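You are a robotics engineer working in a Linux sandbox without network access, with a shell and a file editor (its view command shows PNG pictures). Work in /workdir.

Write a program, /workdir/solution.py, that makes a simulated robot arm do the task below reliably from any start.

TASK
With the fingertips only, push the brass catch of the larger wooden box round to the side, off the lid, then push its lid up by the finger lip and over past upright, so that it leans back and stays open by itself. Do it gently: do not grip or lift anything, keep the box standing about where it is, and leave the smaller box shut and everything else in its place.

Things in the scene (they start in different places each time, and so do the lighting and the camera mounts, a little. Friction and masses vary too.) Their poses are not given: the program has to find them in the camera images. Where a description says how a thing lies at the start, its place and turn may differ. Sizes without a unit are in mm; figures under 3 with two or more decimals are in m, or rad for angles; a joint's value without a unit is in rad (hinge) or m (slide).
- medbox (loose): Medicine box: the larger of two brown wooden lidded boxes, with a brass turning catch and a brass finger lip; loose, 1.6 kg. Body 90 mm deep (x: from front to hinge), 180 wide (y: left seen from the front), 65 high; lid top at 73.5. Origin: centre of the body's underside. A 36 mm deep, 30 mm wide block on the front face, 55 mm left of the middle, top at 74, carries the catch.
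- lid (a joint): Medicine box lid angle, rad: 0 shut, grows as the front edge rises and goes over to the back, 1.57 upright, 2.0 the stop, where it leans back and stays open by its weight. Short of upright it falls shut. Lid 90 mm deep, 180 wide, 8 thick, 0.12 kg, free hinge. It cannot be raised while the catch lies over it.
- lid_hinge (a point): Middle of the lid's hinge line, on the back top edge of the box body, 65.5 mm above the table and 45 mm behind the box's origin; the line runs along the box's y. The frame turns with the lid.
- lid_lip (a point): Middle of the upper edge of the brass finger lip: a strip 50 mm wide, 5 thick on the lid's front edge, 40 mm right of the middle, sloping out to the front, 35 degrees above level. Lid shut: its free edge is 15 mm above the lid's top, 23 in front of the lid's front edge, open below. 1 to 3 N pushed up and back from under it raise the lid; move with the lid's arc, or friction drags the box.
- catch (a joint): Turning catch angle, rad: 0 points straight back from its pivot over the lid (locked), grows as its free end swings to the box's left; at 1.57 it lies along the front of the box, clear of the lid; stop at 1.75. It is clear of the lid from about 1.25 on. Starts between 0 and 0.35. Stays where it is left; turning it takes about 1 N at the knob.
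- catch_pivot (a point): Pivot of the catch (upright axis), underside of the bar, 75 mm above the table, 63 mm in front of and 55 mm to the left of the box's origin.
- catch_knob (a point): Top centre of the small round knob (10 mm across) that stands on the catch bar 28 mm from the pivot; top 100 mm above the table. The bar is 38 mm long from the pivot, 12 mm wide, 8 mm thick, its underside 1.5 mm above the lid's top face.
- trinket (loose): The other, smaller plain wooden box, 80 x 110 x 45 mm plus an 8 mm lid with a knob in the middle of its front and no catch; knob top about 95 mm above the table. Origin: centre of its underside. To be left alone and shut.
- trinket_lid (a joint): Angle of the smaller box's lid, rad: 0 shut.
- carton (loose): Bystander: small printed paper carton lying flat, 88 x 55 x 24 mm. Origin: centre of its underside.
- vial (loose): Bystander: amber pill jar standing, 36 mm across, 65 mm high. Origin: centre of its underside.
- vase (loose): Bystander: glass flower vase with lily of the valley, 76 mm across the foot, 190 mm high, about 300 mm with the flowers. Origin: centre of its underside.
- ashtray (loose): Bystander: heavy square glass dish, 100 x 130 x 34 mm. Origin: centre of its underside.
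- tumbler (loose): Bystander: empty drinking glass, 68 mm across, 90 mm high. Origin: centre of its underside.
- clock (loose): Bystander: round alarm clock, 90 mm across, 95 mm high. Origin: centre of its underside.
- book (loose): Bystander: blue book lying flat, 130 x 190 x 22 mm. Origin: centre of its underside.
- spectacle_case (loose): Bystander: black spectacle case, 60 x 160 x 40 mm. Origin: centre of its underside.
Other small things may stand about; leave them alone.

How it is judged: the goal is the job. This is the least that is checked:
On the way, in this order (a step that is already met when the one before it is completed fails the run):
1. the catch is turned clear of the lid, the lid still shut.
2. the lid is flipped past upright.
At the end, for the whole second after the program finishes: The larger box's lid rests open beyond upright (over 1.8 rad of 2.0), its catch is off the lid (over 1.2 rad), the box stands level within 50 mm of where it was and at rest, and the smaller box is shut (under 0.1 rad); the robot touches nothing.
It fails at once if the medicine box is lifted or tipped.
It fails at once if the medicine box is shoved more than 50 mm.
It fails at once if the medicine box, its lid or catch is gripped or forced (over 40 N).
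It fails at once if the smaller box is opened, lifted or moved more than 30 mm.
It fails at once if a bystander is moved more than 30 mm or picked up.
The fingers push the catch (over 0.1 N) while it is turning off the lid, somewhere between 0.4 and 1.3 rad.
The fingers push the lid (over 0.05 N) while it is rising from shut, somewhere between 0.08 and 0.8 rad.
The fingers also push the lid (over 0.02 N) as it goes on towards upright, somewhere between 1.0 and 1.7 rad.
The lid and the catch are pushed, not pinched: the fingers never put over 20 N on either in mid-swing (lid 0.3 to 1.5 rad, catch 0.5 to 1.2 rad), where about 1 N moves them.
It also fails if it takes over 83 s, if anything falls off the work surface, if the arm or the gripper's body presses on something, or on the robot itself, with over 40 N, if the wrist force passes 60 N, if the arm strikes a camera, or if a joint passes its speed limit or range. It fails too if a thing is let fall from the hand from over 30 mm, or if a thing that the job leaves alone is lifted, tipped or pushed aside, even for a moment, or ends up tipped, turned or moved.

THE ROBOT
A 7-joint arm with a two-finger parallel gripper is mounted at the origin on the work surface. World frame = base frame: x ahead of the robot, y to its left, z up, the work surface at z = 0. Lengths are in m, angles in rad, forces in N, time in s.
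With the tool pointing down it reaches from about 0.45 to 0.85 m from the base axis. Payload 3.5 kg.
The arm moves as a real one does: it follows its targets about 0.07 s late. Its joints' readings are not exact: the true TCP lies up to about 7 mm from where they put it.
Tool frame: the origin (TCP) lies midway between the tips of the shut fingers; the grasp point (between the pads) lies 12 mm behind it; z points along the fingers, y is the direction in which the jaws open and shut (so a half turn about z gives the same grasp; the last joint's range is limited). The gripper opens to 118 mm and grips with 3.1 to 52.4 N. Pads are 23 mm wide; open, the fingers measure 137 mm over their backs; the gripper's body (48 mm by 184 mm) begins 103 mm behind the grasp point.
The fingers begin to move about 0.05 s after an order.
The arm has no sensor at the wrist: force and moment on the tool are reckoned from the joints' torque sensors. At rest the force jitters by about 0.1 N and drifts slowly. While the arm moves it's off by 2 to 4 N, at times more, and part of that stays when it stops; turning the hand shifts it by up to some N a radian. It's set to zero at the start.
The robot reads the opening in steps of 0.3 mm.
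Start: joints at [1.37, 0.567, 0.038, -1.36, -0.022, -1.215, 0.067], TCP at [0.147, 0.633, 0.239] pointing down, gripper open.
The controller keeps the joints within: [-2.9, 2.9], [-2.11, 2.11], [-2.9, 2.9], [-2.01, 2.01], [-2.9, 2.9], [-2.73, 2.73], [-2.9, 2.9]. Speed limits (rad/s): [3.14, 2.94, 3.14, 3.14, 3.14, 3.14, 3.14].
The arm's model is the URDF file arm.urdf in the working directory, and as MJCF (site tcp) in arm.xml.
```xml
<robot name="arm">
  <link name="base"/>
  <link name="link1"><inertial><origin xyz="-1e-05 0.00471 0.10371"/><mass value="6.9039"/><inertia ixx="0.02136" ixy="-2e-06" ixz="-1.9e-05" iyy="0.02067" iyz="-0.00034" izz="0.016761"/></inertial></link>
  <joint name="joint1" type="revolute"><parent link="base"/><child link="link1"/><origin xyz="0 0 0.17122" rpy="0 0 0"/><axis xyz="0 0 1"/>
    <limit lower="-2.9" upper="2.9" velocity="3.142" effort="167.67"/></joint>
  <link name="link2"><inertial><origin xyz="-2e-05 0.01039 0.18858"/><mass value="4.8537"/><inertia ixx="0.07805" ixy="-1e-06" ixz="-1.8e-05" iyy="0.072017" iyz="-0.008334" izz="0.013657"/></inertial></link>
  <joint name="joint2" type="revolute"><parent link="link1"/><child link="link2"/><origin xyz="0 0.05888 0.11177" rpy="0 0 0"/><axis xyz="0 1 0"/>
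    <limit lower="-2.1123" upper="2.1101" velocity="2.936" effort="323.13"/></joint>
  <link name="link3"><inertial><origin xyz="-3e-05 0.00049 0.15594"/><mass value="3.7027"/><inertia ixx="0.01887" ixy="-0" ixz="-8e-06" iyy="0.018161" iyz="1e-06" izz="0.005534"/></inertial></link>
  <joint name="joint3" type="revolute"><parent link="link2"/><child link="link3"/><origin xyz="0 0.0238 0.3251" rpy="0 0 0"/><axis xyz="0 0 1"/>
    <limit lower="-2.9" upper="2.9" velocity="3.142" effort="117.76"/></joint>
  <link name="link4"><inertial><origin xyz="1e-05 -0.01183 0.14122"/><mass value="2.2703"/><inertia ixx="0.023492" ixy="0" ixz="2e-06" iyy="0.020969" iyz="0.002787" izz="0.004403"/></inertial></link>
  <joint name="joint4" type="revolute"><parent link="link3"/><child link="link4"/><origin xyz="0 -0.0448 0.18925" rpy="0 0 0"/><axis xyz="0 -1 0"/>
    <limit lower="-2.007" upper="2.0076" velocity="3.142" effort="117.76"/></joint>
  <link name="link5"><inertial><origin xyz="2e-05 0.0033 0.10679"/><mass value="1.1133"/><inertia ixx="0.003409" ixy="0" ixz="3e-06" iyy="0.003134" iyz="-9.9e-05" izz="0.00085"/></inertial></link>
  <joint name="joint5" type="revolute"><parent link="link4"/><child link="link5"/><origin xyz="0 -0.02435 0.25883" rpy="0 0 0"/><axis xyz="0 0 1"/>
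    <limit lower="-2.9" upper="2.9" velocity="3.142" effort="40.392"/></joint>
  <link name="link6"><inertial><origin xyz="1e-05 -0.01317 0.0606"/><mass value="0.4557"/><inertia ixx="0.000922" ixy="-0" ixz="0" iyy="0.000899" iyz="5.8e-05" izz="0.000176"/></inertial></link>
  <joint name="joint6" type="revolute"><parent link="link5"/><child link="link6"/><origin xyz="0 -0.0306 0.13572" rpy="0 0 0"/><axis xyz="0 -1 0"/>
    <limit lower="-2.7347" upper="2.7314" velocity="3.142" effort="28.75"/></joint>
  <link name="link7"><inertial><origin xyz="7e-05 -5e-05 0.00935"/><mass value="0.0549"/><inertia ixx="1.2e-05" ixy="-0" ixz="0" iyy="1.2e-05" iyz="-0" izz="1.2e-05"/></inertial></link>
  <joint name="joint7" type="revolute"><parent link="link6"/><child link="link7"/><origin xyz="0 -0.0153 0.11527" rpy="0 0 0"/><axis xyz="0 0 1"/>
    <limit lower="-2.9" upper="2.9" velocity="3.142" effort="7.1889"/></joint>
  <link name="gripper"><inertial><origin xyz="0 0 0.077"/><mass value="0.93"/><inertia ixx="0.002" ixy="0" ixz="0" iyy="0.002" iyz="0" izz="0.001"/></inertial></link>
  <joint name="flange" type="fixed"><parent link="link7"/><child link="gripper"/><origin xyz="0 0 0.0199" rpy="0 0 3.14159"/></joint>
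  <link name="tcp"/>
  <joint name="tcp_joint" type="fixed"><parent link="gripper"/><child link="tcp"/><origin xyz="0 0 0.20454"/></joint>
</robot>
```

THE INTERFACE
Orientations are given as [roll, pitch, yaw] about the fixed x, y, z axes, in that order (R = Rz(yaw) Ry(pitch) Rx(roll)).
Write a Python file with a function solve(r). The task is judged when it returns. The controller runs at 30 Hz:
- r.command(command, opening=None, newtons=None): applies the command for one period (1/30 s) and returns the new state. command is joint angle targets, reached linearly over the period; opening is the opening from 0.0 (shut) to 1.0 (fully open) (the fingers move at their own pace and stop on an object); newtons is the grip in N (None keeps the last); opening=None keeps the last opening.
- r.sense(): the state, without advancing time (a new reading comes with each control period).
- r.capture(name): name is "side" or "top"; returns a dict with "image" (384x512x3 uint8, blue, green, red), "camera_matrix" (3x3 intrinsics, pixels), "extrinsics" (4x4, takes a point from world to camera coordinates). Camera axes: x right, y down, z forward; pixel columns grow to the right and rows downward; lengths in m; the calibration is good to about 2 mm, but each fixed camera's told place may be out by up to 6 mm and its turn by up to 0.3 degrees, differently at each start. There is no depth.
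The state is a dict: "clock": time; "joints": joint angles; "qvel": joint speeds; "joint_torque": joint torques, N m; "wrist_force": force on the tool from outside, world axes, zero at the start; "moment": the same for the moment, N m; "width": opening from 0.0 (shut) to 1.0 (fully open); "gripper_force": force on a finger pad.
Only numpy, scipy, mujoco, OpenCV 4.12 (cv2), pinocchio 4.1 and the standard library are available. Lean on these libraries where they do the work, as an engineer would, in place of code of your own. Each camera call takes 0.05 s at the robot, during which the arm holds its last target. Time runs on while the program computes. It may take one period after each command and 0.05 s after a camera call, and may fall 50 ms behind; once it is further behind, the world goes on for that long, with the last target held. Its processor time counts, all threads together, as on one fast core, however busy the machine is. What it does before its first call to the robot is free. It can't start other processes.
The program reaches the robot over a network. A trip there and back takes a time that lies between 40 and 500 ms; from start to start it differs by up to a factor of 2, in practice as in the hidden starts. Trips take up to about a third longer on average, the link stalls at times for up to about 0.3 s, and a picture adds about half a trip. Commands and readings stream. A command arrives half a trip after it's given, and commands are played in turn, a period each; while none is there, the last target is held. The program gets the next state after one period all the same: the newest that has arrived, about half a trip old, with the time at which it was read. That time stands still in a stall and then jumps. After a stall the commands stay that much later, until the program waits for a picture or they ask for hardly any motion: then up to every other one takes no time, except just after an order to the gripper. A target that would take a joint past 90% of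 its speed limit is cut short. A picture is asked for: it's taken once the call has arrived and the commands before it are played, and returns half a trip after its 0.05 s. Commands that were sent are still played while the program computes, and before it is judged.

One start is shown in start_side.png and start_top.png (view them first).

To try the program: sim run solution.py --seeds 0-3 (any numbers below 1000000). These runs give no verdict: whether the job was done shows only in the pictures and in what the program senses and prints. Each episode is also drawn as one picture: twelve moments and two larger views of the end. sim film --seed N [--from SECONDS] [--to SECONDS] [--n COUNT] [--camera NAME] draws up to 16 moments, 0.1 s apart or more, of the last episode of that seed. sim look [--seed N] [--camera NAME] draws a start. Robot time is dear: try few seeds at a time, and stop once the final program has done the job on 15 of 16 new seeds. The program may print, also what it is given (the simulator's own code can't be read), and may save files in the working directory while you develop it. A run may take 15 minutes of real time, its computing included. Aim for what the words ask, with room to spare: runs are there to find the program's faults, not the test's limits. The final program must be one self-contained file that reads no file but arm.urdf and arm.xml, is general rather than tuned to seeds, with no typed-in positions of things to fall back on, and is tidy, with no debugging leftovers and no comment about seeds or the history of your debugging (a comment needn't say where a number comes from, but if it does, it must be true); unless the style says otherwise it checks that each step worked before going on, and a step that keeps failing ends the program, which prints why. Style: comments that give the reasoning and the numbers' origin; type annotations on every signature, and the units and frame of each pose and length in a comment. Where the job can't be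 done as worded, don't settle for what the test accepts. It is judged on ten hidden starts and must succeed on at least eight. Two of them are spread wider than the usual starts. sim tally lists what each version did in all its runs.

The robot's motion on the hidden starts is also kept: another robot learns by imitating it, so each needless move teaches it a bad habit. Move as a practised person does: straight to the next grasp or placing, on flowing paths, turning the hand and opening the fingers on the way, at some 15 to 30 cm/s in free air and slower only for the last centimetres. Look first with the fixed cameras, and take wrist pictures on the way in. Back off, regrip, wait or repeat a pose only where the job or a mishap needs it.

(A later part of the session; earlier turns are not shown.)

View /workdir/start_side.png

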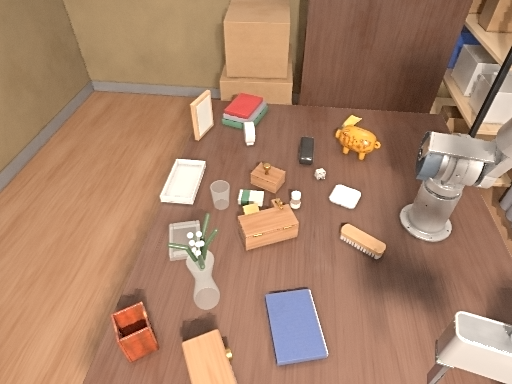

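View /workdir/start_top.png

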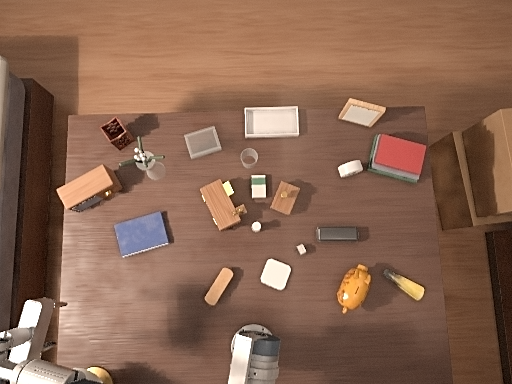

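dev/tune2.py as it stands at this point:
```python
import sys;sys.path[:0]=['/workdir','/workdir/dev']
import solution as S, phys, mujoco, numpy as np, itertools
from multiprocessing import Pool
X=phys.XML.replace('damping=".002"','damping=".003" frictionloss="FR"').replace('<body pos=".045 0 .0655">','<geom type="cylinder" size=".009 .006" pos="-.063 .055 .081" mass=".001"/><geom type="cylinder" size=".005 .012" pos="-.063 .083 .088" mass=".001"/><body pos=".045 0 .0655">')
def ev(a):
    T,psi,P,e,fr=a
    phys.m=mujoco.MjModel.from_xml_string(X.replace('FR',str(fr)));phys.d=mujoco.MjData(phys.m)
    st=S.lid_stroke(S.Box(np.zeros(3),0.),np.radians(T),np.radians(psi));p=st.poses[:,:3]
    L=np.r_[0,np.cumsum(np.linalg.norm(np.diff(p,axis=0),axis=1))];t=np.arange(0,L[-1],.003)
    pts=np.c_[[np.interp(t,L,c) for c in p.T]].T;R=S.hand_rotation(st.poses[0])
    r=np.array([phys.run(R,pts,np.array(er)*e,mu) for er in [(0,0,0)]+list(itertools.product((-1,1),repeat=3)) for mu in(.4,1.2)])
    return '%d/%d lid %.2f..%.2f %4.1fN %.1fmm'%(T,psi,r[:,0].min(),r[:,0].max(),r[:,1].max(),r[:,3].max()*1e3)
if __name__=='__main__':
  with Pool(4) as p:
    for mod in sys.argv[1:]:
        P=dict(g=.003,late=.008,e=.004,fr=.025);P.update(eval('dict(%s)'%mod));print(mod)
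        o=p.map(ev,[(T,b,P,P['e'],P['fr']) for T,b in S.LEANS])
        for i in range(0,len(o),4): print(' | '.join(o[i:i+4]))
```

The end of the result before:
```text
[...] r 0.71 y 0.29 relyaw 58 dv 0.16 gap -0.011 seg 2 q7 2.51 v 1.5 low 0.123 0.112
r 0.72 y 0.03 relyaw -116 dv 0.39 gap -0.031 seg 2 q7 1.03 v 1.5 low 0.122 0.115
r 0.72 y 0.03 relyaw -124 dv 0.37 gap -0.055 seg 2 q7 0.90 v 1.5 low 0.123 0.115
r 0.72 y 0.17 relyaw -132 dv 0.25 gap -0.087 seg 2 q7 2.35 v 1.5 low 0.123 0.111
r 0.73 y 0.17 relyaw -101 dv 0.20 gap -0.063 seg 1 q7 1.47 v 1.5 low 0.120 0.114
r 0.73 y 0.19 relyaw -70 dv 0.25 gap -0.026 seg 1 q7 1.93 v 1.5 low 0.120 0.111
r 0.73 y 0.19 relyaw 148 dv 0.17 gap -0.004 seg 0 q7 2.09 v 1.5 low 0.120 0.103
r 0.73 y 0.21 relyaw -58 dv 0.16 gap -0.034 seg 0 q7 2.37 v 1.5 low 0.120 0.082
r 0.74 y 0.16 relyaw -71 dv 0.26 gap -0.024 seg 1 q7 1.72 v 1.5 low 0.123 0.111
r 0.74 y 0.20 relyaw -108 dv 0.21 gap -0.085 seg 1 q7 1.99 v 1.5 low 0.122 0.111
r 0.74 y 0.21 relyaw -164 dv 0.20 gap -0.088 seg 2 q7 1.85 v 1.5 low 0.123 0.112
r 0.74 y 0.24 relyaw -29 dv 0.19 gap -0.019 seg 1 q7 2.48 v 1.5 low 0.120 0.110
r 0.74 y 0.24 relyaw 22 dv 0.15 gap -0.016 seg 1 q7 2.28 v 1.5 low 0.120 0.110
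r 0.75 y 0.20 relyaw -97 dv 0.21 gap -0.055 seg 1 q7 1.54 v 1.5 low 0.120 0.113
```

```bash
cd /workdir; cat > dev/t4.py <<'E'
from tune2 import *
L=[(T,b) for T in(25,32,40,50,60) for b in(-100,-90,-75,-60,-30,0,30,60,75,90,100,110)]
with Pool(4) as p:
  for e in(.004,.0025):
    o=p.map(ev,[(T,b,{},e,.05) for T,b in L]);print(e)
    for i in range(0,len(o),4): print(' | '.join(o[i:i+4]))
E
cd dev; python3 t4.py
```

```text
0.004
25/-100 lid -0.00..1.58 13.5N 1.7mm | 25/-90 lid 0.57..1.85  6.0N 1.5mm | 25/-75 lid 0.89..1.94 24.0N 4.2mm | 25/-60 lid -0.00..1.95 80.3N 38.9mm
25/-30 lid -0.00..1.93 65.7N 13.8mm | 25/0 lid -0.00..1.98 47.1N 13.5mm | 25/30 lid -0.00..1.93 64.3N 15.3mm | 25/60 lid -0.00..1.94 79.9N 57.7mm
25/75 lid 0.89..1.95 29.0N 5.0mm | 25/90 lid 0.57..1.86  5.1N 1.8mm | 25/100 lid -0.00..1.59 10.8N 1.7mm | 25/110 lid -0.00..1.00 788.0N 56.5mm
32/-100 lid 0.65..1.87  5.2N 1.1mm | 32/-90 lid 1.50..2.00  5.9N 0.9mm | 32/-75 lid 1.75..2.00  5.0N 0.5mm | 32/-60 lid 1.78..1.99  5.0N 0.6mm
32/-30 lid 1.84..1.98  3.9N 0.0mm | 32/0 lid 1.84..1.98  7.0N 0.1mm | 32/30 lid 1.84..1.98  4.4N 0.0mm | 32/60 lid 1.78..1.99  4.6N 0.9mm
32/75 lid 1.75..2.00  4.2N 0.6mm | 32/90 lid 1.50..2.00  5.0N 1.1mm | 32/100 lid 0.66..1.87  4.6N 1.3mm | 32/110 lid -0.00..1.56  7.5N 1.4mm
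40/-100 lid 1.28..1.98 123.2N 0.6mm | 40/-90 lid 1.76..2.00 142.4N 1.1mm | 40/-75 lid 1.79..2.00  3.2N 0.1mm | 40/-60 lid 1.81..2.00  3.9N 0.1mm
40/-30 lid 1.84..2.00  5.3N 0.0mm | 40/0 lid 1.84..1.99  6.8N 0.2mm | 40/30 lid 1.84..2.00  5.4N 0.1mm | 40/60 lid 1.81..2.00  3.6N 0.2mm
40/75 lid 1.79..2.00  4.0N 0.1mm | 40/90 lid 1.76..2.00  4.0N 0.3mm | 40/100 lid 1.28..1.98  4.6N 0.7mm | 40/110 lid -0.00..1.74  9.5N 2.9mm
50/-100 lid -0.00..2.00 1059.4N 30.9mm | 50/-90 lid 1.82..2.00 1200.1N 11.5mm | 50/-75 lid 1.81..2.00 347.7N 3.3mm | 50/-60 lid 1.80..2.00  4.3N 0.0mm
50/-30 lid 1.84..2.00  5.7N 0.1mm | 50/0 lid 1.83..2.00  7.0N 0.3mm | 50/30 lid 1.84..2.00  5.4N 0.2mm | 50/60 lid 1.80..2.00  4.3N 0.1mm
50/75 lid 1.81..2.00  4.7N 0.0mm | 50/90 lid 1.79..2.00  6.0N 0.1mm | 50/100 lid 1.67..2.00  4.1N 0.2mm | 50/110 lid -0.00..1.79 11.0N 7.0mm
60/-100 lid -0.00..1.87 2118.1N 46.0mm | 60/-90 lid -0.00..1.81 3083.0N 49.7mm | 60/-75 lid -0.00..2.00 1443.5N 39.8mm | 60/-60 lid 1.79..2.00  6.2N 0.1mm
60/-30 lid 1.84..2.00  6.4N 0.1mm | 60/0 lid 1.84..2.00  9.2N 0.3mm | 60/30 lid 1.84..2.00  6.6N 0.2mm | 60/60 lid 1.79..2.00  6.3N 0.1mm
60/75 lid 1.81..2.00  6.1N 0.2mm | 60/90 lid 1.81..2.00  8.9N 0.3mm | 60/100 lid 1.86..1.99  4.0N 0.1mm | 60/110 lid -0.00..1.82 10.6N 9.2mm
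0.0025
25/-100 lid -0.00..1.36  5.2N 1.2mm | 25/-90 lid 0.95..1.78  6.4N 1.4mm | 25/-75 lid 1.65..1.90  6.0N 1.3mm | 25/-60 lid 1.76..1.92 38.1N 6.0mm
25/-30 lid -0.00..1.91 90.9N 10.2mm | 25/0 lid 1.86..1.95  4.5N 0.0mm | 25/30 lid -0.00..1.91 91.3N 11.5mm | 25/60 lid 1.76..1.92 38.9N 8.5mm
25/75 lid 1.65..1.90  4.8N 1.3mm | 25/90 lid 0.95..1.78  5.6N 1.5mm | 25/100 lid -0.00..1.38  5.1N 1.2mm | 25/110 lid -0.00..0.93 26.3N 1.7mm
32/-100 lid 1.06..1.80  5.5N 1.0mm | 32/-90 lid 1.69..1.96  5.7N 0.9mm | 32/-75 lid 1.82..1.99  5.1N 0.4mm | 32/-60 lid 1.83..1.96  4.9N 0.3mm
32/-30 lid 1.87..1.96  4.0N 0.0mm | 32/0 lid 1.87..1.95  5.6N 0.0mm | 32/30 lid 1.87..1.96  4.0N 0.0mm | 32/60 lid 1.83..1.96  4.4N 0.4mm
32/75 lid 1.82..1.99  4.1N 0.6mm | 32/90 lid 1.69..1.96  4.8N 0.9mm | 32/100 lid 1.07..1.80  4.8N 1.2mm | 32/110 lid 0.40..1.43  5.8N 1.1mm
40/-100 lid 1.61..1.94  5.3N 0.4mm | 40/-90 lid 1.85..1.98  4.5N 0.2mm | 40/-75 lid 1.85..1.97  4.3N 0.0mm | 40/-60 lid 1.85..1.97  3.1N 0.0mm
40/-30 lid 1.87..1.97  4.7N 0.0mm | 40/0 lid 1.86..1.96  6.1N 0.2mm | 40/30 lid 1.87..1.97  4.7N 0.0mm | 40/60 lid 1.85..1.97  2.9N 0.0mm
40/75 lid 1.85..1.97  4.0N 0.1mm | 40/90 lid 1.85..1.99  4.3N 0.3mm | 40/100 lid 1.61..1.94  4.0N 0.6mm | 40/110 lid 1.10..1.66  4.4N 0.8mm
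50/-100 lid 1.73..1.99 858.1N 6.7mm | 50/-90 lid 1.86..2.00 964.8N 9.5mm | 50/-75 lid 1.85..1.99  4.8N 0.9mm | 50/-60 lid 1.84..1.98  2.3N 0.0mm
50/-30 lid 1.87..1.98  4.8N 0.0mm | 50/0 lid 1.87..1.99  6.7N 0.2mm | 50/30 lid 1.87..1.98  4.8N 0.0mm | 50/60 lid 1.84..1.98  2.4N 0.0mm
50/75 lid 1.85..1.99  2.4N 0.0mm | 50/90 lid 1.84..1.97  5.3N 0.1mm | 50/100 lid 1.81..1.99  3.9N 0.2mm | 50/110 lid 1.34..1.72  6.8N 0.4mm
60/-100 lid -0.00..-0.00 1793.0N 42.6mm | 60/-90 lid -0.00..-0.00 2191.0N 44.8mm | 60/-75 lid -0.00..1.99 1137.6N 39.8mm | 60/-60 lid 1.83..1.97  5.5N 0.1mm
60/-30 lid 1.87..1.98  5.2N 0.0mm | 60/0 lid 1.87..1.97  8.6N 0.2mm | 60/30 lid 1.87..1.99  5.3N 0.0mm | 60/60 lid 1.83..1.96  5.5N 0.1mm
60/75 lid 1.86..1.99  4.9N 0.2mm | 60/90 lid 1.87..1.97  8.9N 0.1mm | 60/100 lid 1.88..1.97  3.1N 0.0mm | 60/110 lid 1.43..1.77  8.4N 2.0mm
```

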